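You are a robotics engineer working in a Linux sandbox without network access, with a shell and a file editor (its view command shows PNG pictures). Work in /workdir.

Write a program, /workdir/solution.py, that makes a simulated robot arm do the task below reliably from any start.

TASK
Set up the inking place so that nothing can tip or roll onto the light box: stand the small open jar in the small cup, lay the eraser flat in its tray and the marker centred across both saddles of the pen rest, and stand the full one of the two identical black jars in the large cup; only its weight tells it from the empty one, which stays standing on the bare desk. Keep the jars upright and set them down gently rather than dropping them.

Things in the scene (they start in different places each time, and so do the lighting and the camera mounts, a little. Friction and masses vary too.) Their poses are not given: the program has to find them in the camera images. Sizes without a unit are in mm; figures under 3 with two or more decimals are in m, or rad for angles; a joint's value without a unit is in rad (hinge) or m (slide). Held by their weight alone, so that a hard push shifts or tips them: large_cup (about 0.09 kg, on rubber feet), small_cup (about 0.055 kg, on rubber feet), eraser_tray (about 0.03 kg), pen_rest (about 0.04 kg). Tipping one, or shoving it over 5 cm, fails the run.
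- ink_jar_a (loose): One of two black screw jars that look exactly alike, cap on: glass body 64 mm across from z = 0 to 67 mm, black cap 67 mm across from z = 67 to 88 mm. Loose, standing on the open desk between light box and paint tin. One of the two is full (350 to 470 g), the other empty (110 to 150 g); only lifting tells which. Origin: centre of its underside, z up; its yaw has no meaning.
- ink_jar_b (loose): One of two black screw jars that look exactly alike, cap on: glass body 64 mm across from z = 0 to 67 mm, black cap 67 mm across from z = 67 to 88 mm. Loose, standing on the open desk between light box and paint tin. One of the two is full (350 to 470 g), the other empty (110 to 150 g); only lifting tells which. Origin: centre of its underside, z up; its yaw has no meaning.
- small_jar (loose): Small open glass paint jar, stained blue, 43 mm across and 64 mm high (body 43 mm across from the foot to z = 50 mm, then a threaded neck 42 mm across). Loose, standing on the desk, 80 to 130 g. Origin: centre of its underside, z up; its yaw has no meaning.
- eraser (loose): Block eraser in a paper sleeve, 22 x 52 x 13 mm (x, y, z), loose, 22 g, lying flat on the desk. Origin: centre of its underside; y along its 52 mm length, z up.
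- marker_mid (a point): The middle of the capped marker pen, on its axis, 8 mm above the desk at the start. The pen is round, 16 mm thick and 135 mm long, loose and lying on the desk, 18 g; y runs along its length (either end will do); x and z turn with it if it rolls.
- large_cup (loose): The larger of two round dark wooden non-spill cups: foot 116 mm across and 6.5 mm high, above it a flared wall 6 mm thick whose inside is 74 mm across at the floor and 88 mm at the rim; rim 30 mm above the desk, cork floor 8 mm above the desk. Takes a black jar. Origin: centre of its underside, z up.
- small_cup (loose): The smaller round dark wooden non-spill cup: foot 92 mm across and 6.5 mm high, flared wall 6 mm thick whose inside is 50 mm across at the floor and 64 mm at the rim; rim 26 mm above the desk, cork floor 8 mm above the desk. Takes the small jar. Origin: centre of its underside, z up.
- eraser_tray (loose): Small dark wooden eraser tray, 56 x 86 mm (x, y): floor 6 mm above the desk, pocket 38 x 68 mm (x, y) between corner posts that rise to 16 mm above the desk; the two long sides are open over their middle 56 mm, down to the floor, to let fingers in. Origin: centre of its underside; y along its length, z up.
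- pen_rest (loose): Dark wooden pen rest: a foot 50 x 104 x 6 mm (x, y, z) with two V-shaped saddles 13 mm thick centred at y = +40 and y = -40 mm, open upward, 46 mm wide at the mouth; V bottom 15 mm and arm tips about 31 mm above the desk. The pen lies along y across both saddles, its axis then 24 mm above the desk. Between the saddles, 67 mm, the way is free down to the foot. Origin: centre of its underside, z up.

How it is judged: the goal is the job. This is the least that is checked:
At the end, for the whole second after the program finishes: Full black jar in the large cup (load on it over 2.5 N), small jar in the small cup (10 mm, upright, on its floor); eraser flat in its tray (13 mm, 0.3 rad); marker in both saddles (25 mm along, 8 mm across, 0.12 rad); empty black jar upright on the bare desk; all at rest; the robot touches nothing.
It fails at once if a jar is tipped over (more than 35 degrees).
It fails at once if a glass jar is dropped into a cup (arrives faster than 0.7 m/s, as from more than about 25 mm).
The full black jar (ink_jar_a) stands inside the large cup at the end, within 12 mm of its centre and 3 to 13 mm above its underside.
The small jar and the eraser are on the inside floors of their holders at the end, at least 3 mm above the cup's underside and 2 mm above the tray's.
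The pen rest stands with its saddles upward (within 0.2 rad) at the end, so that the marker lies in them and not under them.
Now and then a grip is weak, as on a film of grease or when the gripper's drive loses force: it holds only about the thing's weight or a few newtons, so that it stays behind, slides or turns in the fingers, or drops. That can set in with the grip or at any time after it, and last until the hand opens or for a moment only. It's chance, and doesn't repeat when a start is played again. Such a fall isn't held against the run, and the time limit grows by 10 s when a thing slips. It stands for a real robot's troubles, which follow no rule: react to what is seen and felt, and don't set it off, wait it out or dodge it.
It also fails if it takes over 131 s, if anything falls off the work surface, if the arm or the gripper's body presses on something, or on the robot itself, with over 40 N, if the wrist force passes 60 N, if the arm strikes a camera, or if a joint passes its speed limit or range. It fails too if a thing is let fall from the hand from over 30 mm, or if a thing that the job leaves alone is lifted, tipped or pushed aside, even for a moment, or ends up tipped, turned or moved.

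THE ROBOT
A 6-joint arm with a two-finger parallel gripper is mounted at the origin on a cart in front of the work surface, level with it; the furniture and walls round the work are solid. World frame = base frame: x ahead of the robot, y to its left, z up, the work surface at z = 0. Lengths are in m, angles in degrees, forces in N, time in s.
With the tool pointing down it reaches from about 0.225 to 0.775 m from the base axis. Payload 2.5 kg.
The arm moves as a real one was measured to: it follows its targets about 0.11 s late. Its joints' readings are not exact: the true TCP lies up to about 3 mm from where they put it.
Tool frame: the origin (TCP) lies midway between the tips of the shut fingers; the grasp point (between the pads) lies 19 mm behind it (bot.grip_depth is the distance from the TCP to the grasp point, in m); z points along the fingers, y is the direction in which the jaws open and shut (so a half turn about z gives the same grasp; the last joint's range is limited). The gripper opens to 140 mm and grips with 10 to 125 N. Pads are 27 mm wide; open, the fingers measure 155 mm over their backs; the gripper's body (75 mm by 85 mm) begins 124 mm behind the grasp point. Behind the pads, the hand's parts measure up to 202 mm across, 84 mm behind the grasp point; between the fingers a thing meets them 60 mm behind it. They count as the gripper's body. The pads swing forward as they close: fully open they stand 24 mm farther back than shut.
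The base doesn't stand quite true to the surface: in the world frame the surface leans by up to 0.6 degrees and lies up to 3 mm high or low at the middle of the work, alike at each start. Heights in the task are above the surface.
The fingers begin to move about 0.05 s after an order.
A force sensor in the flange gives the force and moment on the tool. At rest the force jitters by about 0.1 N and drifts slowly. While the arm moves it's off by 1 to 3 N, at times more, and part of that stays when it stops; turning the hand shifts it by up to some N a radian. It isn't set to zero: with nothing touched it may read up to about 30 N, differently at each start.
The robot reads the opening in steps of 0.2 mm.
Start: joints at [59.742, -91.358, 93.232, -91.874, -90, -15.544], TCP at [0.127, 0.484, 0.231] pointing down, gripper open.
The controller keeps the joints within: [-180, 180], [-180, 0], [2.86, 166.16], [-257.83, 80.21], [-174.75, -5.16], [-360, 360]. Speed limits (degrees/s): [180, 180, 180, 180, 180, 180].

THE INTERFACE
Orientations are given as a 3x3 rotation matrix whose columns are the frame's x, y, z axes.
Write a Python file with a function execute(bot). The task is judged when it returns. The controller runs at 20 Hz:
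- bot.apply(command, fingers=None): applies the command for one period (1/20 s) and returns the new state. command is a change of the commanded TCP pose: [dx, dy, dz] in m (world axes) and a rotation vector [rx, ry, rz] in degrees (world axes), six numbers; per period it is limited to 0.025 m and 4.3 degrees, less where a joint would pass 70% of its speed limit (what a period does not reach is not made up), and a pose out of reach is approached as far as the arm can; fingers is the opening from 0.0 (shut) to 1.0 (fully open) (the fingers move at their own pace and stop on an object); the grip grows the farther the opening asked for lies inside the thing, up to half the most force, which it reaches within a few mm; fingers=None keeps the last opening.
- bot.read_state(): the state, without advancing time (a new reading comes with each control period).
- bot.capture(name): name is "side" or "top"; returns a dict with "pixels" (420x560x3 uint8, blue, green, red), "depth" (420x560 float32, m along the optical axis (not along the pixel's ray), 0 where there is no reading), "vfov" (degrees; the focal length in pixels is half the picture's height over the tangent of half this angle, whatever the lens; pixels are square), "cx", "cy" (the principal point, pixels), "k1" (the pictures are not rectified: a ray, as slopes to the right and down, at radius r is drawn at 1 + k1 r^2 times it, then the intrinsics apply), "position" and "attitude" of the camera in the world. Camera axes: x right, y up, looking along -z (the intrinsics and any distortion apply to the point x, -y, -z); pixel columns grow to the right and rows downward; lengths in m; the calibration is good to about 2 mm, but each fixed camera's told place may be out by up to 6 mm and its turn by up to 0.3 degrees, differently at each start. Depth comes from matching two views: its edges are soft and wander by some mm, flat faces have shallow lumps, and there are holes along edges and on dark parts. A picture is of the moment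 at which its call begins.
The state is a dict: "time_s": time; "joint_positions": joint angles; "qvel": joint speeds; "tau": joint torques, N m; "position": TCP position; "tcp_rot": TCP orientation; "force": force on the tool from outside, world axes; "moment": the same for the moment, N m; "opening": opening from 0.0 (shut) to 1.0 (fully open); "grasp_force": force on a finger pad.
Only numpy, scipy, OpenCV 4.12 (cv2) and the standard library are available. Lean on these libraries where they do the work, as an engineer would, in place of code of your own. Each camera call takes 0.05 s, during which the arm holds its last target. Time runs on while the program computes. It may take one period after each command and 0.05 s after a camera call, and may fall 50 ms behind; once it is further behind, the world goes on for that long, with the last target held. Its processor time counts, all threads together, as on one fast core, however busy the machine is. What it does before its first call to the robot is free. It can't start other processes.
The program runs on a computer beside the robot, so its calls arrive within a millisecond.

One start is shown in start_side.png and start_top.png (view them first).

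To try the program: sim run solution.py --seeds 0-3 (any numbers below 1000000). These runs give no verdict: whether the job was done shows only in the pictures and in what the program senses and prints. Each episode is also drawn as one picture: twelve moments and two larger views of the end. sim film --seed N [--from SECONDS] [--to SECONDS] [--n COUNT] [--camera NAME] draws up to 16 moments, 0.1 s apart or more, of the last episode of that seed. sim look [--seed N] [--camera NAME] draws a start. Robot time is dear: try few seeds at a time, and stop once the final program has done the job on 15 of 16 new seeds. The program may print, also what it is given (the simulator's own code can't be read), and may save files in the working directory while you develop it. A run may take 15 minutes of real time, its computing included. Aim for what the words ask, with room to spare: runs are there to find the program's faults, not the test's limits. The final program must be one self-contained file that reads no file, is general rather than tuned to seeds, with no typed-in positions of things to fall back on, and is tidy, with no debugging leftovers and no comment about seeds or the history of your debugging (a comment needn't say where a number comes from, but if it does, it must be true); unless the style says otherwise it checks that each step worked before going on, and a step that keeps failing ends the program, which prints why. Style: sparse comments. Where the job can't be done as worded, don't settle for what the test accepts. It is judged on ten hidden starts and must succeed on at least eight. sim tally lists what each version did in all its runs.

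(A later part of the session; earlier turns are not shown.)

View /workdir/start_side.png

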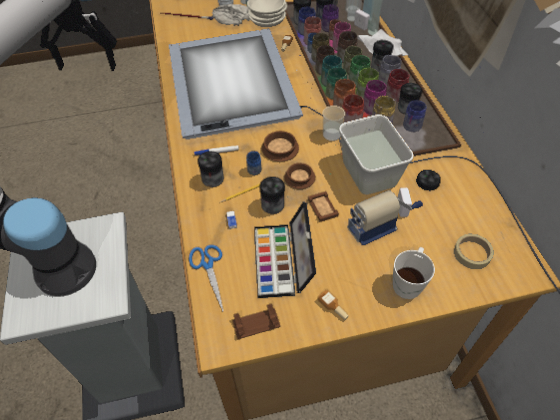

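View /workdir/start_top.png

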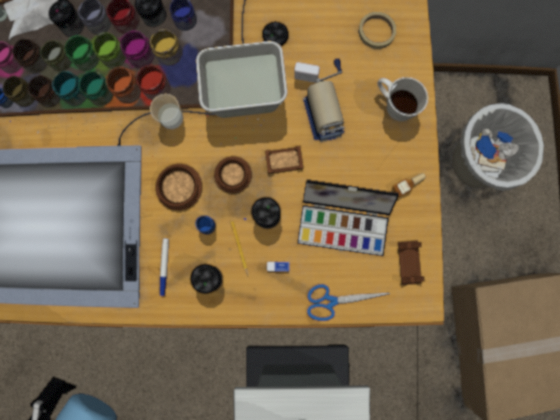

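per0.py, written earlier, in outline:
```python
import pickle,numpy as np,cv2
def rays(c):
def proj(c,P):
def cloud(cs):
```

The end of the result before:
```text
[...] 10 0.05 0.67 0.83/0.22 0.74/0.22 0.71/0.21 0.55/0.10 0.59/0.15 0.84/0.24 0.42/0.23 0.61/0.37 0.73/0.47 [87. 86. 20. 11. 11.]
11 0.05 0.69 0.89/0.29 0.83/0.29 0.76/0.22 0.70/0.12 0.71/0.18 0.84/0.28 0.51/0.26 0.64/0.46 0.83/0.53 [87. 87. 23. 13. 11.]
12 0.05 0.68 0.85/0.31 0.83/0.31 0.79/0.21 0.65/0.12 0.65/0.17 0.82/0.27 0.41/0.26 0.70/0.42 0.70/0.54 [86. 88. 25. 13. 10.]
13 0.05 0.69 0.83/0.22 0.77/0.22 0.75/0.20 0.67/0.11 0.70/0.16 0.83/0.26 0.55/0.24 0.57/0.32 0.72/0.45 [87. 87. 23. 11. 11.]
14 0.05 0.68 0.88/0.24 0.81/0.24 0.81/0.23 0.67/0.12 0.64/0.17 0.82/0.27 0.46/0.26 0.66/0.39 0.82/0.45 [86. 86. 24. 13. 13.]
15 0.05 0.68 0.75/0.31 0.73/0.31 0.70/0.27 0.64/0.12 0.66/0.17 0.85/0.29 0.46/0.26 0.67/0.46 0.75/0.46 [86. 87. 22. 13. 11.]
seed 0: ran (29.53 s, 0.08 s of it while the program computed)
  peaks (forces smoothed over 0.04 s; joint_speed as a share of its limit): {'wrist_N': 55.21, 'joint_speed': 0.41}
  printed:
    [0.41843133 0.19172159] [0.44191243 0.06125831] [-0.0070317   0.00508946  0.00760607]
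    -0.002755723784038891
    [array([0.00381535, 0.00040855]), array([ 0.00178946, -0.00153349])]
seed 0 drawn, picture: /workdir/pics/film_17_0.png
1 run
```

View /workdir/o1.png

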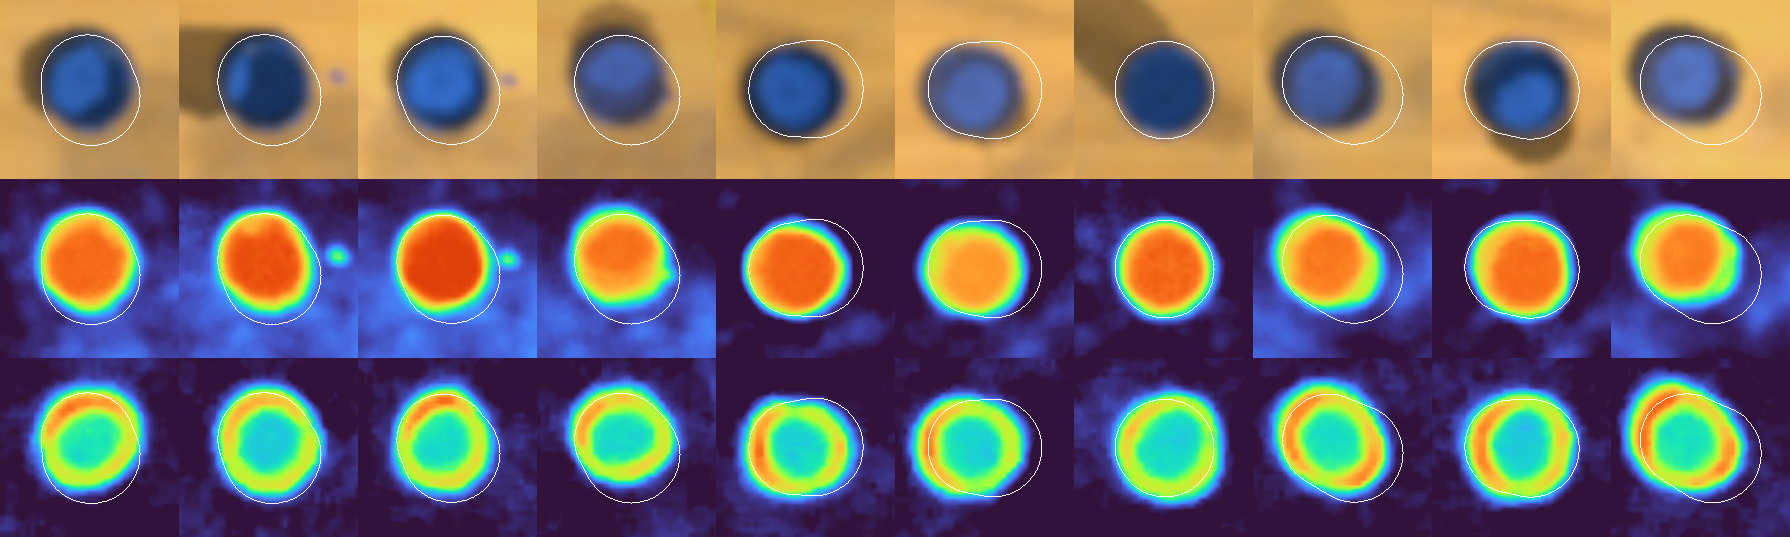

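```bash
cd /workdir; python3 -c "import matplotlib" ; cat > t3.py <<'E'
import pickle,numpy as np,cv2
log,pics=pickle.load(open('e1.pkl','rb'))
np.set_printoptions(precision=2,suppress=True,linewidth=200)
for i,l in enumerate(log):
    if l['tag'] in('go','up','down') and i%4: continue
    if l['tag'][0]=='f' and i%2: continue
    print('%.2f'%l['time_s'],l['tag'],'%.1f'%(l['cmd'][2]*1e3),(l['position']-l['cmd'])*1e3,l['force'],l['moment'][:2],'%.1f %.1f'%(l['opening']*140,l['grasp_force']))
E
python3 t3.py | cut -c1-110 | head -330
```

```bash
cd /workdir; cat > t4.py <<'E'
import pickle,numpy as np,cv2
from per0 import proj
log,pics=pickle.load(open('e1.pkl','rb'))
o=[]
for k,p in((1,[.4,-.22,.15]),(.65,[.4,-.22,.15]),(.3,[.4,-.22,.15]),(0,[.4,-.22,.15]),('0',[.418,.19,.1]),('-1.0',[.44,.06,.1])):
    u,v=proj(pics[k],np.array(p)).astype(int);o.append(cv2.resize(((pics[k]['pixels'][v-60:v+60,u-60:u+60]/255)**.6*255).astype('u1'),None,fx=4.5,fy=4.5,interpolation=cv2.INTER_CUBIC))
cv2.imwrite('o2.png',np.vstack([np.hstack(o[:3]),np.hstack(o[3:])]))
E
python3 t4.py
```

View /workdir/o2.png

```text
0.33 go 231.2 [-0.13  0.38  0.02] [  4.99   9.54 -15.7 ] [ 0.24 -0.3 ] 139.9 0.0
0.53 go 230.8 [-2.06  5.45  0.16] [  4.55  10.39 -16.22] [ 0.31 -0.28] 139.9 0.0
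0.73 go 229.9 [-4.02 10.94  0.48] [  4.67  10.34 -16.32] [ 0.32 -0.3 ] 139.9 0.0
0.93 go 228.6 [-5.72 15.69  0.75] [  4.22   9.79 -16.71] [ 0.29 -0.27] 139.9 0.0
1.13 go 226.9 [-7.12 19.73  1.  ] [  4.52  10.73 -16.16] [ 0.3  -0.26] 139.9 0.0
1.33 go 224.9 [-8.25 23.06  1.19] [  3.1   10.19 -15.84] [ 0.29 -0.26] 139.9 0.0
1.53 go 222.7 [-9.12 25.68  1.35] [  2.46  10.39 -15.97] [ 0.29 -0.23] 139.9 0.0
1.73 go 220.3 [-9.73 27.6   1.43] [  4.13  10.47 -16.04] [ 0.29 -0.27] 139.9 0.0
1.93 go 217.8 [-10.11  28.88   1.47] [  3.61  10.25 -15.17] [ 0.29 -0.23] 139.9 0.0
2.13 go 215.3 [-10.25  29.49   1.46] [  2.59  10.31 -15.63] [ 0.3  -0.24] 139.9 0.0
2.33 go 212.7 [-10.14  29.43   1.44] [  2.64  10.96 -16.21] [ 0.27 -0.22] 139.9 0.0
2.53 go 210.2 [-9.91 28.61  1.36] [ -0.14   9.63 -15.15] [ 0.27 -0.19] 139.9 0.0
2.73 go 207.9 [-9.43 27.01  1.31] [  2.02   9.88 -16.83] [ 0.26 -0.21] 139.9 0.0
2.93 go 205.7 [-8.7  24.64  1.22] [  1.94  10.25 -15.57] [ 0.29 -0.22] 139.9 0.0
3.13 go 203.8 [-7.71 21.57  1.07] [  0.76   8.94 -15.95] [ 0.25 -0.19] 139.9 0.0
3.33 go 202.3 [-6.42 17.78  0.89] [  0.95   9.29 -16.07] [ 0.27 -0.18] 139.9 0.0
3.53 go 201.0 [-4.85 13.28  0.64] [  0.84   9.9  -16.62] [ 0.28 -0.17] 139.9 0.0
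3.73 go 200.3 [-2.98  8.1   0.35] [  0.58   9.47 -16.41] [ 0.26 -0.19] 139.9 0.0
3.93 go 200.0 [-0.85  2.23  0.04] [ -0.42   9.6  -16.32] [ 0.26 -0.15] 139.9 0.0
4.13 go 200.0 [-0.04  0.07 -0.02] [  0.17   9.6  -15.33] [ 0.32 -0.14] 139.9 0.0
4.33 go 200.0 [-0.    0.01 -0.  ] [ -0.01  10.12 -15.64] [ 0.33 -0.15] 139.9 0.0
4.53 go 172.9 [-2.65  2.72 18.19] [  0.09  10.1  -14.25] [ 0.33 -0.11] 139.9 0.0
4.73 go 119.6 [-4.29  4.3  28.25] [  0.68   8.82 -15.05] [ 0.31 -0.15] 139.9 0.0
4.93 go 82.0 [-2.76  2.74 16.51] [  0.85  10.03 -16.98] [ 0.27 -0.17] 139.9 0.0
5.03 f1 80.0 [-1.1   1.05  4.54] [  0.9    8.86 -16.89] [ 0.27 -0.2 ] 139.9 0.0
5.13 f1 80.0 [-0.32  0.28  0.64] [ -0.23   8.88 -16.08] [ 0.28 -0.16] 139.9 0.0
5.23 f1 80.0 [-0.08  0.07  0.06] [ -0.13   8.8  -14.94] [ 0.29 -0.14] 139.9 0.0
5.33 f1 80.0 [-0.02  0.02  0.01] [ -0.24   8.86 -15.08] [ 0.28 -0.13] 139.9 0.0
5.43 f1 80.0 [-0.    0.01  0.  ] [ -0.17   9.19 -15.45] [ 0.29 -0.14] 139.9 0.0
5.53 f1 80.0 [-0.01 -0.    0.01] [ -0.16   8.87 -15.58] [ 0.28 -0.13] 139.9 0.0
5.63 f1 80.0 [-0.    0.    0.01] [ -0.24   8.93 -15.1 ] [ 0.28 -0.13] 139.9 0.0
5.78 f0.65 80.0 [-0.01  0.01  0.  ] [ -0.18   8.87 -15.28] [ 0.29 -0.15] 139.9 0.0
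5.88 f0.65 80.0 [-0.01  0.    0.  ] [ -0.06   8.92 -15.53] [ 0.29 -0.15] 117.7 0.0
5.98 f0.65 80.0 [-0.01  0.01  0.  ] [ -0.4    8.99 -15.49] [ 0.29 -0.15] 93.1 0.0
6.08 f0.65 80.0 [-0.    0.    0.01] [ -0.05   9.18 -15.48] [ 0.29 -0.14] 91.0 0.0
6.18 f0.65 80.0 [-0.  0.  0.] [ -0.22   9.04 -15.31] [ 0.3  -0.14] 91.0 0.0
6.28 f0.65 80.0 [-0. -0.  0.] [ -0.49   9.15 -15.61] [ 0.29 -0.14] 91.0 0.0
6.38 f0.65 80.0 [-0.    0.01  0.  ] [ -0.14   9.17 -15.51] [ 0.29 -0.14] 91.0 0.0
6.53 f0.3 80.0 [-0. -0.  0.] [ -0.06   9.   -15.13] [ 0.29 -0.13] 91.0 0.0
6.63 f0.3 80.0 [-0.    0.    0.01] [ -0.22   9.31 -15.36] [ 0.29 -0.14] 68.7 0.0
6.73 f0.3 80.0 [-0.    0.01 -0.  ] [  0.08   9.03 -15.14] [ 0.29 -0.14] 44.2 0.0
6.83 f0.3 80.0 [ 0.    0.01 -0.  ] [ -0.6    9.37 -15.17] [ 0.29 -0.14] 42.0 0.0
6.93 f0.3 80.0 [0.   0.   0.01] [ -0.1    9.18 -15.19] [ 0.3  -0.13] 42.0 0.0
7.03 f0.3 80.0 [0.   0.01 0.01] [ -0.06   8.81 -15.37] [ 0.3  -0.14] 42.0 0.0
7.13 f0.3 80.0 [-0.    0.01  0.01] [ -0.37   9.1  -15.52] [ 0.29 -0.14] 42.0 0.0
7.28 f0 80.0 [-0.    0.01  0.01] [ -0.01   9.35 -15.18] [ 0.3  -0.14] 42.0 0.0
7.38 f0 80.0 [-0.    0.01  0.  ] [  0.02   8.8  -15.34] [ 0.3  -0.14] 19.6 0.0
7.48 f0 80.0 [ 0.   -0.    0.01] [ -0.     9.29 -15.38] [ 0.29 -0.14] 0.3 0.0
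7.58 f0 80.0 [-0.    0.01 -0.  ] [  0.01   9.12 -15.23] [ 0.3  -0.14] 0.0 0.0
7.68 f0 80.0 [0. 0. 0.] [ -0.25   9.06 -15.24] [ 0.29 -0.13] 0.0 0.0
7.78 f0 80.0 [-0.   -0.    0.01] [ -0.03   9.18 -15.78] [ 0.29 -0.14] 0.0 0.0
7.88 f0 80.0 [-0.    0.01  0.  ] [ -0.19   8.66 -15.28] [ 0.29 -0.14] 0.0 0.0
8.13 down 55.6 [-2.56 -0.38 18.7 ] [ -0.22   8.98 -13.55] [ 0.3  -0.11] 0.0 0.0
8.33 down 18.0 [-2.32 -0.11 14.83] [  0.83   7.77 -16.58] [ 0.27 -0.2 ] 0.0 0.0
8.38 touch 18.0 [-1.4  0.2  6.9] [ -0.29   9.65 -17.25] [ 0.31 -0.18] 0.0 0.0
8.43 touch 18.0 [-0.88  0.35  2.62] [ -0.03   8.82 -16.73] [ 0.3  -0.17] 0.0 0.0
8.48 touch 18.0 [-0.45  0.22  0.98] [  0.75   9.08 -15.82] [ 0.29 -0.18] 0.0 0.0
8.53 touch 18.0 [-0.25  0.15  0.31] [  0.67   9.73 -15.78] [ 0.3  -0.18] 0.0 0.0
8.58 touch 18.0 [-0.12  0.08  0.09] [  0.51   9.78 -15.71] [ 0.3  -0.16] 0.0 0.0
8.63 touch 18.0 [-0.05  0.04  0.02] [  0.5    9.26 -15.96] [ 0.3  -0.17] 0.0 0.0
8.68 touch 17.2 [-0.03  0.03  0.73] [  0.25   9.39 -15.62] [ 0.3  -0.16] 0.0 0.0
8.73 touch 16.5 [ 0.02 -0.    1.23] [  0.88   9.45 -15.27] [ 0.31 -0.17] 0.0 0.0
8.78 touch 15.8 [ 0.02 -0.02  1.45] [  0.85   9.5  -15.54] [ 0.31 -0.16] 0.0 0.0
8.83 touch 15.0 [ 0.02 -0.01  1.54] [  0.2    9.47 -15.57] [ 0.31 -0.15] 0.0 0.0
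8.88 touch 14.2 [ 0.   -0.01  1.56] [  0.21   9.62 -15.8 ] [ 0.31 -0.15] 0.0 0.0
8.93 touch 13.5 [ 0.   -0.    1.58] [ -0.32   9.31 -15.54] [ 0.3  -0.15] 0.0 0.0
8.98 touch 12.7 [-0.    0.    1.58] [ -0.17   8.8  -14.97] [ 0.29 -0.15] 0.0 0.0
9.03 touch 12.0 [-0.   -0.    1.58] [ -0.07   8.57 -15.09] [ 0.28 -0.13] 0.0 0.0
9.08 touch 11.2 [ 0.01 -0.    1.59] [ -0.76   8.71 -15.35] [ 0.28 -0.12] 0.0 0.0
9.13 touch 10.5 [0.   0.   1.58] [ -0.17   9.09 -15.4 ] [ 0.28 -0.14] 0.0 0.0
9.18 touch 9.7 [-0.    0.01  1.58] [ -0.05   9.06 -15.04] [ 0.29 -0.14] 0.0 0.0
9.23 touch 9.0 [-0.    0.    1.58] [ -0.19   9.11 -15.31] [ 0.29 -0.14] 0.0 0.0
9.28 touch 8.2 [-0.    0.01  1.57] [  0.2    9.16 -14.74] [ 0.3  -0.14] 0.0 0.0
9.33 touch 7.5 [-0.    0.01  1.57] [  0.47   9.49 -15.19] [ 0.3  -0.15] 0.0 0.0
9.38 touch 6.7 [-0.    0.01  1.57] [  0.78   9.7  -15.69] [ 0.31 -0.17] 0.0 0.0
9.43 touch 6.0 [-0.    0.    1.58] [  0.1    9.08 -15.49] [ 0.3  -0.14] 0.0 0.0
9.48 touch 5.2 [-0.01  0.    1.58] [  0.67   9.   -15.72] [ 0.29 -0.17] 0.0 0.0
9.53 touch 4.5 [0.   0.01 1.58] [  0.86   8.9  -16.  ] [ 0.29 -0.17] 0.0 0.0
9.58 touch 3.7 [0.   0.   1.58] [  0.06   9.04 -15.43] [ 0.29 -0.14] 0.0 0.0
9.63 touch 3.0 [-0.    0.01  1.58] [  0.32   9.14 -15.57] [ 0.29 -0.14] 0.0 0.0
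9.68 touch 2.2 [0.   0.   1.58] [  0.27   8.48 -15.42] [ 0.28 -0.14] 0.0 0.0
9.73 touch 1.5 [-0.    0.    1.58] [  0.28   8.75 -15.67] [ 0.27 -0.16] 0.0 0.0
9.78 touch 0.7 [-0.    0.02  1.58] [  0.1    8.45 -15.59] [ 0.27 -0.15] 0.0 0.0
9.83 touch -0.0 [ 0.01 -0.    1.59] [  0.47   8.78 -14.98] [ 0.29 -0.16] 0.0 0.0
9.88 touch -0.8 [ 0.07 -0.06  1.76] [-6.96 15.67 10.42] [2.71 2.36] 0.0 13.0
9.93 touch -0.8 [ 0.17 -0.1   1.64] [-13.67  21.64  28.74] [4.78 4.63] 0.0 21.8
9.98 touch -0.8 [ 0.21 -0.13  1.6 ] [-15.8   23.42  34.28] [5.44 5.46] 0.0 24.5
10.03 touch -0.8 [ 0.23 -0.13  1.59] [-16.48  23.84  35.15] [5.61 5.71] 0.0 25.0
10.08 touch -0.8 [ 0.23 -0.13  1.59] [-16.7   24.2   35.36] [5.65 5.76] 0.0 25.1
10.13 touch -0.8 [ 0.24 -0.15  1.61] [-16.62  23.73  35.39] [5.66 5.79] 0.0 25.1
10.18 touch -0.8 [ 0.24 -0.15  1.6 ] [-16.73  23.92  35.18] [5.66 5.8 ] 0.0 25.0
10.23 touch -0.8 [ 0.25 -0.14  1.6 ] [-16.81  23.92  35.41] [5.66 5.79] 0.0 25.0
10.28 touch -0.8 [ 0.24 -0.14  1.6 ] [-16.5   24.31  35.38] [5.66 5.79] 0.0 25.0
10.33 up 0.9 [ 0.21 -0.12 -0.06] [-15.29  22.75  30.21] [5.19 5.31] 0.0 22.6
10.53 up 34.2 [ -0.24   0.22 -20.29] [  0.36   8.91 -17.07] [ 0.29 -0.14] 0.0 0.0
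10.73 up 88.7 [  0.16  -0.16 -29.15] [  0.29   8.79 -16.76] [ 0.3  -0.15] 0.0 0.0
10.93 up 136.1 [  0.38  -0.36 -23.06] [  0.38   8.65 -16.21] [ 0.31 -0.16] 0.0 0.0
11.13 go 150.0 [ 0.35 -1.   -3.9 ] [ -0.06   8.53 -14.45] [ 0.27 -0.14] 0.0 0.0
11.33 go 150.0 [-0.17 -9.63 -0.1 ] [ -0.48   8.27 -16.06] [ 0.19 -0.14] 47.3 0.0
11.53 go 150.0 [ -0.31 -18.18  -0.04] [  0.26   8.39 -14.9 ] [ 0.22 -0.16] 96.4 0.0
11.73 go 150.0 [ -0.3  -24.55   0.01] [  1.29   7.76 -15.42] [ 0.22 -0.15] 97.9 0.0
11.93 go 150.0 [ -0.26 -28.67   0.02] [  2.08   8.45 -15.6 ] [ 0.27 -0.18] 97.9 0.0
12.13 go 150.0 [ -0.17 -30.63   0.09] [  0.89   9.04 -16.29] [ 0.28 -0.17] 97.9 0.0
12.33 go 150.0 [ -0.19 -30.33   0.04] [  1.68   9.66 -14.54] [ 0.29 -0.19] 97.9 0.0
12.53 go 150.0 [ -0.19 -27.8    0.05] [  1.57  11.32 -15.41] [ 0.32 -0.21] 97.9 0.0
12.73 go 150.0 [ -0.2  -23.     0.06] [  1.17   9.56 -15.3 ] [ 0.34 -0.2 ] 97.9 0.0
12.93 go 150.0 [ -0.19 -15.93   0.03] [  2.     9.84 -15.59] [ 0.35 -0.21] 97.9 0.0
13.13 go 150.0 [-0.11 -6.6   0.01] [  1.9    9.91 -15.25] [ 0.36 -0.22] 97.9 0.0
13.33 go 132.3 [ 0.29 -0.2  13.76] [  1.26   9.81 -13.79] [ 0.31 -0.18] 97.9 0.0
13.53 go 79.4 [ 0.6   0.11 28.52] [  2.24  10.8  -15.93] [ 0.29 -0.22] 97.9 0.0
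13.73 go 39.1 [ 0.07  0.01 17.76] [  2.56   9.82 -16.53] [ 0.27 -0.25] 97.9 0.0
13.83 pre 36.9 [-0.39 -0.07  4.96] [  1.31   9.15 -17.2 ] [ 0.28 -0.21] 97.9 0.0
13.88 pre 36.9 [-0.44 -0.07  1.87] [  1.9   10.3  -16.42] [ 0.32 -0.21] 97.9 0.0
13.93 pre 36.9 [-0.24 -0.04  0.72] [  1.59   9.92 -15.6 ] [ 0.29 -0.19] 97.9 0.0
13.98 pre 36.9 [-0.16 -0.03  0.22] [  1.46  10.01 -15.06] [ 0.31 -0.19] 97.9 0.0
14.03 pre 36.9 [-0.08 -0.02  0.07] [  1.55  10.34 -15.24] [ 0.31 -0.2 ] 97.9 0.0
14.08 pre 36.9 [-0.03  0.    0.03] [  1.59  10.11 -15.21] [ 0.3 -0.2] 97.9 0.0
14.13 pre 36.9 [-0.02  0.01  0.01] [  1.79  10.16 -15.42] [ 0.29 -0.2 ] 97.9 0.0
14.18 pre 36.9 [-0.    0.    0.01] [  1.77  10.07 -15.22] [ 0.3  -0.19] 97.9 0.0
14.23 pre 36.9 [-0.01  0.01  0.01] [  1.63   9.96 -15.05] [ 0.3 -0.2] 97.9 0.0
14.28 pre 36.9 [-0.01 -0.   -0.  ] [  1.42  10.2  -15.35] [ 0.29 -0.19] 97.9 0.0
14.33 close 36.9 [-0.01  0.    0.  ] [  1.67  10.15 -15.34] [ 0.3  -0.19] 97.9 0.0
14.38 close 36.9 [0.   0.01 0.01] [  1.57  10.06 -15.78] [ 0.3 -0.2] 88.1 0.0
14.43 close 36.9 [-0.  0.  0.] [  1.78   9.66 -15.9 ] [ 0.3  -0.21] 75.7 0.0
14.48 close 36.9 [0.13 0.02 0.11] [-3.91  8.31 12.35] [-0.02  2.1 ] 64.6 60.5
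14.53 close 36.9 [0.41 0.07 0.4 ] [ 2.32  9.84 -8.83] [ 0.28 -0.13] 64.4 62.9
14.58 close 36.9 [0.42 0.07 0.42] [ 1.93 10.11 -9.48] [ 0.29 -0.09] 64.4 63.0
14.63 close 36.9 [0.42 0.06 0.41] [ 1.74  9.49 -9.3 ] [ 0.29 -0.1 ] 64.4 63.0
14.68 close 36.9 [0.43 0.06 0.41] [ 1.67  9.97 -9.39] [ 0.29 -0.1 ] 64.4 63.0
14.73 close 36.9 [0.43 0.07 0.42] [ 2.02  9.85 -9.18] [ 0.29 -0.1 ] 64.4 63.0
14.78 close 36.9 [0.42 0.06 0.41] [ 1.68  9.87 -9.26] [ 0.29 -0.1 ] 64.4 63.0
14.83 close 36.9 [0.41 0.07 0.41] [ 1.52  9.73 -9.33] [ 0.28 -0.1 ] 64.4 63.0
14.88 close 36.9 [0.42 0.07 0.41] [ 1.61  9.81 -9.39] [ 0.29 -0.1 ] 64.4 63.0
14.93 close 36.9 [0.42 0.06 0.41] [ 1.85  9.78 -9.36] [ 0.28 -0.1 ] 64.4 63.0
14.98 close 36.9 [0.41 0.07 0.41] [ 1.69  9.88 -9.29] [ 0.28 -0.1 ] 64.4 63.0
15.03 close 36.9 [0.42 0.07 0.41] [ 1.92  9.66 -9.19] [ 0.28 -0.1 ] 64.4 63.0
15.08 close 36.9 [0.42 0.07 0.41] [ 1.6  10.13 -9.25] [ 0.29 -0.1 ] 64.4 63.0
15.13 close 36.9 [0.43 0.07 0.42] [ 1.95  9.9  -9.16] [ 0.28 -0.1 ] 64.4 63.0
15.18 close 36.9 [0.43 0.06 0.42] [ 1.64  9.97 -9.25] [ 0.29 -0.1 ] 64.4 63.0
15.23 close 36.9 [0.42 0.07 0.42] [ 1.96  9.24 -9.35] [ 0.28 -0.1 ] 64.4 63.0
15.28 close 36.9 [0.42 0.07 0.41] [ 1.98  9.9  -9.25] [ 0.29 -0.1 ] 64.4 63.0
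15.38 lift 37.4 [ 0.42  0.06 -0.09] [  1.86   9.73 -10.43] [ 0.3  -0.22] 64.4 62.9
15.43 lift 38.8 [ 0.24  0.03 -1.38] [  2.13   9.8  -15.89] [ 0.28 -0.28] 64.4 63.1
15.48 lift 40.7 [-0.1  -0.01 -2.9 ] [  1.06   9.89 -17.  ] [ 0.29 -0.17] 64.4 63.2
15.53 lift 42.9 [-0.18 -0.03 -3.94] [  1.79   9.28 -17.6 ] [ 0.28 -0.21] 64.4 63.2
15.58 lift 45.1 [-0.19 -0.02 -4.44] [  2.68   9.18 -17.44] [ 0.27 -0.25] 64.4 63.2
15.63 lift 47.0 [-0.15 -0.02 -4.35] [  3.17   9.76 -17.44] [ 0.28 -0.25] 64.4 63.2
15.68 lift 48.4 [-0.1  -0.01 -3.69] [  3.44  10.1  -17.18] [ 0.3  -0.24] 64.4 63.2
15.73 lift 48.9 [-0.04 -0.01 -2.42] [  3.2    9.94 -16.67] [ 0.29 -0.25] 64.4 63.2
15.78 hold 48.9 [-0.01  0.01 -1.17] [  2.69  10.11 -17.21] [ 0.29 -0.22] 64.4 63.2
15.83 hold 48.9 [-0.    0.01 -0.5 ] [  1.97   9.98 -17.07] [ 0.28 -0.22] 64.4 63.2
15.88 hold 48.9 [-0.03  0.01 -0.23] [  2.04   9.87 -17.38] [ 0.29 -0.21] 64.4 63.2
15.93 hold 48.9 [-0.06 -0.   -0.14] [  2.15  10.32 -17.17] [ 0.31 -0.21] 64.4 63.2
15.98 hold 48.9 [-0.07  0.   -0.1 ] [  1.99  10.46 -17.5 ] [ 0.3  -0.21] 64.4 63.2
16.03 hold 48.9 [-0.09 -0.01 -0.09] [  1.94  10.06 -17.22] [ 0.3  -0.21] 64.4 63.2
16.08 hold 48.9 [-0.1  -0.01 -0.1 ] [  1.84   9.87 -17.48] [ 0.3  -0.21] 64.4 63.2
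16.13 hold 48.9 [-0.1  -0.01 -0.09] [  1.7   10.11 -17.26] [ 0.29 -0.21] 64.4 63.2
16.18 hold 48.9 [-0.1  -0.   -0.09] [  1.67  10.09 -17.38] [ 0.3  -0.21] 64.4 63.2
16.23 hold 48.9 [-0.11 -0.   -0.1 ] [  1.94  10.39 -17.42] [ 0.3  -0.21] 64.4 63.2
16.28 hold 48.9 [-0.09 -0.01 -0.09] [  1.55  10.36 -17.66] [ 0.29 -0.21] 64.4 63.2
16.33 hold 48.9 [-0.1  -0.   -0.09] [  1.7   10.13 -17.22] [ 0.3  -0.21] 64.4 63.2
16.38 hold 48.9 [-0.11  0.   -0.1 ] [  1.78  10.22 -17.19] [ 0.31 -0.21] 64.4 63.2
16.43 hold 48.9 [-0.11 -0.01 -0.1 ] [  1.69   9.82 -17.15] [ 0.3  -0.21] 64.4 63.2
16.48 hold 48.9 [-0.1   0.   -0.09] [  1.97   9.96 -17.36] [ 0.3  -0.21] 64.4 63.2
16.53 lower 48.4 [-0.1  -0.01  0.34] [  1.56  10.13 -17.05] [ 0.3  -0.21] 64.4 63.2
16.58 lower 47.3 [-0.06 -0.    1.32] [  1.87  10.24 -16.96] [ 0.3  -0.21] 64.4 63.2
16.63 lower 45.7 [-0.04  0.    2.32] [  1.65  10.22 -16.98] [ 0.31 -0.21] 64.4 63.2
16.68 lower 44.0 [-0.01  0.01  3.  ] [  1.46  10.19 -17.19] [ 0.3  -0.21] 64.4 63.2
16.73 lower 42.5 [-0.04 -0.    3.17] [  2.04  10.35 -16.66] [ 0.28 -0.21] 64.4 63.2
16.78 lower 41.3 [-0.08 -0.    2.79] [  2.09   9.53 -17.5 ] [ 0.28 -0.23] 64.4 63.2
16.83 lower 40.9 [-0.13 -0.01  1.81] [  2.37   9.89 -17.3 ] [ 0.28 -0.23] 64.4 63.2
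16.88 touch 40.9 [-0.17 -0.01  0.79] [  3.01   9.26 -16.72] [ 0.27 -0.24] 64.4 63.2
16.93 touch 40.9 [-0.17 -0.02  0.25] [  2.88   9.03 -16.92] [ 0.26 -0.23] 64.4 63.2
16.98 touch 40.9 [-0.16 -0.01  0.03] [  2.91   9.24 -16.59] [ 0.26 -0.23] 64.4 63.2
17.03 touch 40.9 [-0.13 -0.01 -0.05] [  2.54   9.03 -16.62] [ 0.26 -0.22] 64.4 63.2
17.08 touch 40.9 [-0.12 -0.01 -0.08] [  2.68   9.19 -16.47] [ 0.27 -0.23] 64.4 63.2
17.13 touch 40.9 [-0.11 -0.01 -0.09] [  2.56   9.18 -16.58] [ 0.26 -0.22] 64.4 63.2
17.18 touch 40.1 [-0.1  -0.01  0.63] [  2.44   9.13 -16.51] [ 0.27 -0.23] 64.4 63.2
17.23 touch 39.4 [-0.06  0.    1.15] [  2.41   8.76 -16.14] [ 0.26 -0.22] 64.4 63.2
17.28 touch 38.6 [-0.05  0.    1.37] [  2.67   9.39 -16.67] [ 0.27 -0.23] 64.4 63.2
17.33 touch 37.9 [-0.08 -0.01  1.44] [  2.4    9.16 -17.05] [ 0.26 -0.23] 64.4 63.2
17.38 touch 37.1 [-0.08 -0.01  1.47] [  2.78   8.73 -16.91] [ 0.25 -0.22] 64.4 63.2
17.43 touch 36.4 [-0.1  -0.    1.48] [  2.26   8.75 -17.13] [ 0.26 -0.22] 64.4 63.2
17.48 touch 35.6 [-0.01  0.01  1.57] [ 0.18  8.05 -3.38] [0.14 0.69] 64.4 64.4
17.53 touch 35.6 [0.55 0.12 1.48] [-1.88  8.02  5.83] [0.08 1.56] 64.4 65.3
17.58 touch 35.6 [0.89 0.18 1.44] [-2.77  8.22  9.54] [0.08 1.84] 64.4 65.6
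17.63 touch 35.6 [1.03 0.21 1.43] [-2.89  8.38  9.89] [0.07 1.92] 64.4 65.7
17.68 touch 35.6 [1.09 0.23 1.44] [-3.37  8.32 10.24] [0.07 1.95] 64.4 65.7
17.73 touch 35.6 [1.1  0.23 1.43] [-3.07  8.38 10.  ] [0.08 1.97] 64.4 65.7
17.78 touch 35.6 [1.1  0.23 1.44] [-3.16  8.18 10.38] [0.08 1.99] 64.4 65.7
17.83 touch 35.6 [1.11 0.23 1.43] [-3.45  8.41 10.15] [0.08 1.99] 64.4 65.7
17.88 touch 35.6 [1.1  0.23 1.43] [-3.42  8.26 10.35] [0.06 1.99] 64.4 65.7
17.93 open 35.6 [1.1  0.23 1.43] [-3.12  8.37 10.57] [0.07 1.99] 64.4 65.7
17.98 open 35.6 [0.43 0.09 0.65] [  1.29   9.27 -16.02] [ 0.25 -0.15] 74.4 0.0
18.03 open 35.6 [0.06 0.02 0.19] [  2.43   9.34 -15.13] [ 0.26 -0.21] 86.8 0.0
18.08 open 35.6 [0.02 0.01 0.07] [  2.68   9.55 -15.49] [ 0.28 -0.23] 97.1 0.0
18.13 open 35.6 [-0.    0.01  0.02] [  2.53   9.67 -15.07] [ 0.28 -0.23] 97.9 0.0
18.18 open 35.6 [0.   0.   0.02] [  2.72   9.49 -15.51] [ 0.28 -0.22] 97.9 0.0
18.23 open 35.6 [-0.01  0.    0.  ] [  2.53   9.28 -15.29] [ 0.28 -0.23] 97.9 0.0
18.28 open 35.6 [-0.    0.01  0.01] [  2.79   9.63 -15.65] [ 0.28 -0.22] 97.9 0.0
18.33 open 35.6 [0.01 0.01 0.01] [  2.71   9.32 -15.52] [ 0.28 -0.23] 97.9 0.0
18.38 open 35.6 [-0.01  0.01  0.  ] [  2.79  10.06 -15.46] [ 0.28 -0.23] 97.9 0.0
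18.43 open 35.6 [-0.01  0.01  0.01] [  2.42   9.51 -15.36] [ 0.28 -0.23] 97.9 0.0
18.48 open 35.6 [-0.   -0.    0.01] [  2.43   9.44 -15.53] [ 0.28 -0.23] 97.9 0.0
18.53 open 35.6 [-0.01  0.01  0.  ] [  2.63   9.54 -15.33] [ 0.27 -0.23] 97.9 0.0
18.58 open 35.6 [-0.  0.  0.] [  2.59   9.35 -15.29] [ 0.27 -0.23] 97.9 0.0
18.78 up 65.3 [ -0.43  -0.07 -19.87] [  2.35  10.23 -16.86] [ 0.3  -0.22] 97.9 0.0
18.98 up 120.3 [  0.26   0.04 -28.78] [  2.22   9.5  -16.71] [ 0.29 -0.23] 97.9 0.0
19.18 up 150.0 [  0.61   0.1  -11.15] [  1.03   9.42 -13.91] [ 0.28 -0.2 ] 97.9 0.0
19.38 go 150.0 [-0.88  5.67 -0.22] [  1.91  10.51 -16.11] [ 0.35 -0.2 ] 97.9 0.0
19.58 go 150.0 [-2.1  11.85  0.  ] [  4.21  10.75 -16.  ] [ 0.33 -0.26] 97.9 0.0
19.78 go 150.0 [-2.65 15.15  0.  ] [  5.78   9.55 -15.73] [ 0.25 -0.3 ] 97.9 0.0
19.98 go 150.0 [-2.69 15.46  0.  ] [  7.94   8.05 -15.38] [ 0.17 -0.38] 97.9 0.0
20.18 go 150.0 [-2.21 12.78  0.01] [  9.31   6.88 -15.67] [ 0.08 -0.4 ] 97.9 0.0
20.38 go 150.0 [-1.23  7.08 -0.  ] [ 11.24   5.69 -15.76] [-0.02 -0.44] 97.9 0.0
20.58 go 141.6 [0.04 0.55 7.5 ] [ 11.48   6.1  -14.09] [ 0.02 -0.43] 97.9 0.0
20.78 go 93.0 [ 0.63 -0.08 27.31] [  9.91   5.16 -14.62] [ 0.05 -0.4 ] 97.9 0.0
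20.98 go 44.5 [ 0.3  -0.04 23.07] [ 10.76   4.54 -15.96] [ 0.04 -0.41] 97.9 0.0
21.13 pre 36.1 [-0.39  0.05  5.  ] [ 11.32   5.85 -17.29] [ 0.03 -0.41] 97.9 0.0
21.18 pre 36.1 [-0.44  0.05  1.9 ] [ 10.69   6.01 -16.01] [ 0.05 -0.4 ] 97.9 0.0
21.23 pre 36.1 [-0.23  0.03  0.74] [ 11.5    5.68 -15.37] [ 0.05 -0.41] 97.9 0.0
21.28 pre 36.1 [-0.16  0.02  0.24] [ 11.04   6.45 -15.12] [ 0.06 -0.42] 97.9 0.0
21.33 pre 36.1 [-0.08  0.01  0.07] [ 11.3    6.05 -15.12] [ 0.06 -0.41] 97.9 0.0
21.38 pre 36.1 [-0.04  0.01  0.02] [ 10.83   6.16 -15.11] [ 0.06 -0.4 ] 97.9 0.0
21.43 pre 36.1 [-0.03  0.02 -0.  ] [ 10.9    5.98 -15.15] [ 0.07 -0.42] 97.9 0.0
21.48 pre 36.1 [-0.01  0.01  0.  ] [ 10.98   6.21 -14.88] [ 0.07 -0.41] 97.9 0.0
21.53 pre 36.1 [0.01 0.   0.01] [ 10.91   6.45 -14.88] [ 0.06 -0.42] 97.9 0.0
21.58 pre 36.1 [-0.    0.01 -0.  ] [ 10.87   6.18 -15.24] [ 0.07 -0.41] 97.9 0.0
21.63 close 36.1 [-0.01  0.01 -0.  ] [ 11.03   6.04 -15.23] [ 0.07 -0.42] 97.9 0.0
21.68 close 36.1 [0.01 0.   0.01] [ 11.11   6.3  -15.51] [ 0.07 -0.42] 88.1 0.0
21.73 close 36.1 [-0.01  0.01 -0.01] [ 11.05   6.32 -15.44] [ 0.07 -0.42] 75.7 0.0
21.78 close 36.1 [0.02 0.12 0.04] [ 8.1   3.2  12.79] [-0.62  0.59] 63.9 44.0
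21.83 close 36.1 [ 0.44 -0.02  0.39] [11.61  6.56 -9.58] [ 0.15 -0.56] 63.4 63.4
21.88 close 36.1 [ 0.45 -0.03  0.4 ] [11.35  6.36 -9.22] [ 0.16 -0.5 ] 63.4 63.4
21.93 close 36.1 [ 0.46 -0.03  0.4 ] [11.51  6.37 -9.49] [ 0.17 -0.53] 63.4 63.4
21.98 close 36.1 [ 0.45 -0.03  0.4 ] [11.45  6.44 -9.53] [ 0.17 -0.51] 63.4 63.4
22.03 close 36.1 [ 0.45 -0.03  0.39] [11.68  6.43 -9.43] [ 0.17 -0.52] 63.4 63.4
22.08 close 36.1 [ 0.44 -0.03  0.39] [11.4   6.41 -9.49] [ 0.18 -0.51] 63.4 63.4
22.13 close 36.1 [ 0.45 -0.03  0.4 ] [11.45  6.36 -9.57] [ 0.17 -0.51] 63.4 63.4
22.18 close 36.1 [ 0.45 -0.03  0.39] [11.4   6.54 -9.77] [ 0.17 -0.51] 63.4 63.4
22.23 close 36.1 [ 0.45 -0.03  0.39] [11.16  6.52 -9.52] [ 0.17 -0.51] 63.4 63.4
22.28 close 36.1 [ 0.44 -0.03  0.39] [11.69  6.34 -9.75] [ 0.17 -0.51] 63.4 63.4
22.33 close 36.1 [ 0.45 -0.03  0.39] [11.46  6.53 -9.59] [ 0.17 -0.52] 63.4 63.4
22.38 close 36.1 [ 0.45 -0.03  0.39] [11.55  6.2  -9.68] [ 0.17 -0.51] 63.4 63.4
22.43 close 36.1 [ 0.45 -0.03  0.39] [11.74  6.61 -9.36] [ 0.17 -0.51] 63.4 63.4
22.48 close 36.1 [ 0.45 -0.03  0.4 ] [11.54  6.12 -9.53] [ 0.17 -0.52] 63.4 63.4
22.53 close 36.1 [ 0.45 -0.03  0.39] [11.61  6.43 -9.72] [ 0.17 -0.52] 63.4 63.4
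22.58 close 36.1 [ 0.45 -0.02  0.4 ] [11.62  6.52 -9.74] [ 0.16 -0.51] 63.4 63.4
22.68 lift 36.6 [ 0.44 -0.02 -0.11] [ 12.01   6.36 -10.81] [ 0.13 -0.61] 63.4 63.4
22.73 lift 37.9 [ 0.26 -0.03 -1.4 ] [ 11.62   6.39 -16.62] [ 0.03 -0.62] 63.4 63.0
22.78 lift 39.9 [-0.23  0.03 -3.01] [ 11.19   6.04 -20.11] [ 0.07 -0.37] 63.4 63.2
22.83 lift 42.1 [-0.39  0.08 -4.11] [ 11.33   6.75 -19.49] [ 0.08 -0.41] 63.4 63.2
22.88 lift 44.3 [-0.37  0.06 -4.61] [ 11.3    6.63 -19.66] [ 0.08 -0.44] 63.4 63.2
22.93 lift 46.2 [-0.34  0.07 -4.53] [ 10.71   6.39 -19.88] [ 0.05 -0.42] 63.4 63.2
22.98 lift 47.5 [-0.28  0.06 -3.85] [ 10.67   5.29 -19.42] [ 0.04 -0.42] 63.4 63.2
23.03 lift 48.1 [-0.24  0.05 -2.6 ] [ 10.71   5.04 -19.15] [ 0.02 -0.42] 63.4 63.2
23.08 hold 48.1 [-0.19  0.04 -1.34] [ 11.08   5.06 -19.13] [ 0.02 -0.43] 63.4 63.2
23.13 hold 48.1 [-0.18  0.04 -0.67] [ 11.41   5.22 -19.34] [ 0.03 -0.43] 63.4 63.2
23.18 hold 48.1 [-0.22  0.05 -0.41] [ 10.66   5.42 -19.87] [ 0.04 -0.42] 63.4 63.2
23.23 hold 48.1 [-0.25  0.05 -0.31] [ 10.88   5.45 -19.55] [ 0.04 -0.41] 63.4 63.2
23.28 hold 48.1 [-0.25  0.05 -0.28] [ 10.78   5.41 -19.82] [ 0.04 -0.41] 63.4 63.2
23.33 hold 48.1 [-0.29  0.05 -0.28] [ 10.91   5.75 -19.92] [ 0.04 -0.42] 63.4 63.2
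23.38 hold 48.1 [-0.29  0.06 -0.27] [ 11.03   5.57 -20.07] [ 0.05 -0.42] 63.4 63.2
23.43 hold 48.1 [-0.29  0.06 -0.27] [ 11.     5.69 -19.9 ] [ 0.04 -0.42] 63.4 63.2
23.48 hold 48.1 [-0.29  0.06 -0.27] [ 11.16   5.6  -20.02] [ 0.05 -0.42] 63.4 63.2
23.53 hold 48.1 [-0.29  0.05 -0.27] [ 10.75   5.84 -19.92] [ 0.04 -0.42] 63.4 63.2
23.58 hold 48.1 [-0.29  0.05 -0.27] [ 11.11   5.79 -20.17] [ 0.04 -0.42] 63.4 63.2
23.63 hold 48.1 [-0.3   0.06 -0.28] [ 10.94   5.41 -19.84] [ 0.05 -0.42] 63.4 63.2
23.68 hold 48.1 [-0.3   0.06 -0.27] [ 10.95   5.73 -19.52] [ 0.05 -0.42] 63.4 63.2
23.73 hold 48.1 [-0.29  0.06 -0.27] [ 10.76   5.51 -19.94] [ 0.04 -0.42] 63.4 63.2
23.78 hold 48.1 [-0.29  0.06 -0.27] [ 11.1    5.62 -19.69] [ 0.05 -0.43] 63.4 63.2
23.83 lower 47.6 [-0.29  0.05  0.16] [ 10.95   5.46 -19.76] [ 0.04 -0.42] 63.4 63.2
23.88 lower 46.5 [-0.25  0.04  1.14] [ 10.93   5.72 -19.8 ] [ 0.04 -0.41] 63.4 63.2
23.93 lower 44.9 [-0.22  0.04  2.15] [ 11.32   5.97 -19.81] [ 0.06 -0.43] 63.4 63.2
23.98 lower 43.2 [-0.21  0.05  2.82] [ 10.99   5.65 -19.62] [ 0.05 -0.43] 63.4 63.2
24.03 lower 41.6 [-0.23  0.06  3.  ] [ 11.35   5.42 -19.99] [ 0.05 -0.44] 63.4 63.2
24.08 lower 40.5 [-0.27  0.05  2.6 ] [ 11.49   5.28 -20.24] [ 0.03 -0.44] 63.4 63.2
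24.13 lower 40.1 [-0.31  0.06  1.64] [ 11.56   5.72 -19.98] [ 0.05 -0.44] 63.4 63.2
24.18 touch 40.1 [-0.37  0.07  0.61] [ 11.32   5.48 -19.49] [ 0.06 -0.44] 63.4 63.2
24.23 touch 40.1 [-0.38  0.06  0.07] [ 11.58   5.43 -19.44] [ 0.04 -0.43] 63.4 63.2
24.28 touch 40.1 [-0.36  0.06 -0.16] [ 11.84   5.67 -19.33] [ 0.04 -0.44] 63.4 63.2
24.33 touch 40.1 [-0.33  0.07 -0.24] [ 11.79   5.06 -19.16] [ 0.04 -0.44] 63.4 63.2
24.38 touch 40.1 [-0.31  0.06 -0.26] [ 11.51   5.01 -19.3 ] [ 0.03 -0.45] 63.4 63.2
24.43 touch 40.1 [-0.31  0.06 -0.27] [ 12.01   5.12 -19.17] [ 0.04 -0.45] 63.4 63.2
24.48 touch 39.3 [-0.29  0.05  0.46] [ 11.68   5.4  -19.42] [ 0.04 -0.44] 63.4 63.2
24.53 touch 38.6 [-0.25  0.06  0.96] [ 11.5    5.28 -18.76] [ 0.05 -0.44] 63.4 63.2
24.58 touch 37.8 [-0.26  0.06  1.18] [ 11.78   5.73 -18.72] [ 0.06 -0.44] 63.4 63.2
24.63 touch 37.1 [-0.27  0.06  1.26] [ 11.16   6.03 -19.27] [ 0.06 -0.43] 63.4 63.2
24.68 touch 36.3 [-0.27  0.06  1.3 ] [ 10.72   6.25 -18.84] [ 0.06 -0.41] 63.4 63.2
24.73 touch 35.6 [-0.29  0.06  1.3 ] [ 10.07   5.7  -18.94] [ 0.06 -0.4 ] 63.4 63.2
24.78 touch 34.8 [-0.    0.02  1.59] [ 7.13  7.   -2.02] [0.32 0.6 ] 63.4 64.8
24.83 touch 34.8 [ 0.6  -0.06  1.48] [6.49 6.62 7.06] [0.41 1.1 ] 63.4 65.4
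24.88 touch 34.8 [ 0.97 -0.09  1.43] [ 6.09  6.41 10.3 ] [0.48 1.32] 63.4 65.6
24.93 touch 34.8 [ 1.14 -0.11  1.44] [ 5.91  6.53 10.68] [0.51 1.35] 63.4 65.6
24.98 touch 34.8 [ 1.19 -0.11  1.42] [ 6.17  6.18 10.94] [0.51 1.34] 63.4 65.6
25.03 touch 34.8 [ 1.22 -0.11  1.43] [ 6.25  6.38 10.86] [0.51 1.33] 63.4 65.6
25.08 touch 34.8 [ 1.24 -0.12  1.43] [ 6.05  6.32 10.38] [0.52 1.32] 63.4 65.6
25.13 touch 34.8 [ 1.23 -0.11  1.43] [ 6.24  6.27 10.61] [0.52 1.33] 63.4 65.6
25.18 touch 34.8 [ 1.23 -0.11  1.43] [ 6.09  6.09 10.73] [0.53 1.34] 63.4 65.6
25.23 open 34.8 [ 1.23 -0.11  1.43] [ 6.31  5.9  10.66] [0.53 1.34] 63.4 65.6
25.28 open 34.8 [ 0.43 -0.05  0.62] [ 10.72   5.28 -15.43] [ 0.05 -0.36] 73.4 0.0
25.33 open 34.8 [0.06 0.   0.17] [ 10.73   6.17 -15.6 ] [ 0.06 -0.4 ] 85.8 0.0
25.38 open 34.8 [0.03 0.   0.07] [ 11.19   5.99 -15.62] [ 0.06 -0.42] 96.8 0.0
25.43 open 34.8 [0.01 0.   0.04] [ 11.26   6.03 -15.17] [ 0.06 -0.42] 97.9 0.0
25.48 open 34.8 [-0.01  0.01  0.  ] [ 11.09   6.07 -15.26] [ 0.06 -0.42] 97.9 0.0
25.53 open 34.8 [0.   0.01 0.01] [ 10.96   6.1  -15.07] [ 0.06 -0.42] 97.9 0.0
25.58 open 34.8 [0.   0.01 0.01] [ 11.42   6.08 -15.64] [ 0.05 -0.42] 97.9 0.0
25.63 open 34.8 [0.   0.01 0.01] [ 11.14   5.79 -15.24] [ 0.06 -0.41] 97.9 0.0
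25.68 open 34.8 [0.   0.01 0.  ] [ 11.14   6.16 -15.66] [ 0.05 -0.42] 97.9 0.0
25.73 open 34.8 [-0.01  0.01 -0.  ] [ 11.2    5.78 -14.97] [ 0.05 -0.42] 97.9 0.0
25.78 open 34.8 [-0.01 -0.   -0.01] [ 11.44   6.21 -15.26] [ 0.06 -0.41] 97.9 0.0
25.83 open 34.8 [-0.    0.01  0.  ] [ 11.32   5.72 -15.23] [ 0.06 -0.42] 97.9 0.0
25.88 open 34.8 [-0.    0.01  0.  ] [ 11.26   6.   -15.42] [ 0.06 -0.42] 97.9 0.0
26.03 up 52.8 [ -0.38   0.06 -14.09] [ 11.3    5.69 -16.86] [ 0.06 -0.42] 97.9 0.0
26.23 up 106.7 [  0.07  -0.02 -29.22] [ 10.91   5.67 -16.67] [ 0.04 -0.42] 97.9 0.0
26.43 up 147.7 [  0.59  -0.08 -18.19] [ 11.32   4.52 -14.73] [ 0.03 -0.42] 97.9 0.0
26.63 up 150.7 [ 6.37 -4.03 -1.3 ] [ 11.8    5.22 -16.06] [-0.05 -0.52] 97.9 0.0
26.83 up 153.6 [ 17.09 -11.17  -1.68] [ 11.33   4.4  -16.21] [-0.06 -0.53] 97.9 0.0
27.03 up 157.7 [ 23.71 -15.29  -2.12] [ 12.43   3.29 -15.29] [-0.05 -0.49] 97.9 0.0
27.23 up 162.3 [ 25.51 -16.26  -2.2 ] [ 13.2    3.14 -16.48] [-0.06 -0.44] 97.9 0.0
27.43 up 166.4 [ 22.43 -14.17  -1.93] [ 12.64   1.75 -15.04] [-0.05 -0.37] 97.9 0.0
27.63 up 169.3 [14.45 -9.06 -1.16] [ 12.18   1.6  -15.26] [-0.06 -0.32] 97.9 0.0
27.83 up 170.0 [ 2.41 -1.45 -0.14] [ 11.99   1.71 -15.99] [-0.05 -0.3 ] 97.9 0.0
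28.03 up 170.0 [ 0.06 -0.01  0.02] [ 12.84   0.47 -15.04] [-0.13 -0.39] 97.9 0.0
Traceback (most recent call last):
  File "<string>", line 1, in <module>
    import matplotlib
ModuleNotFoundError: No module named 'matplotlib'
```

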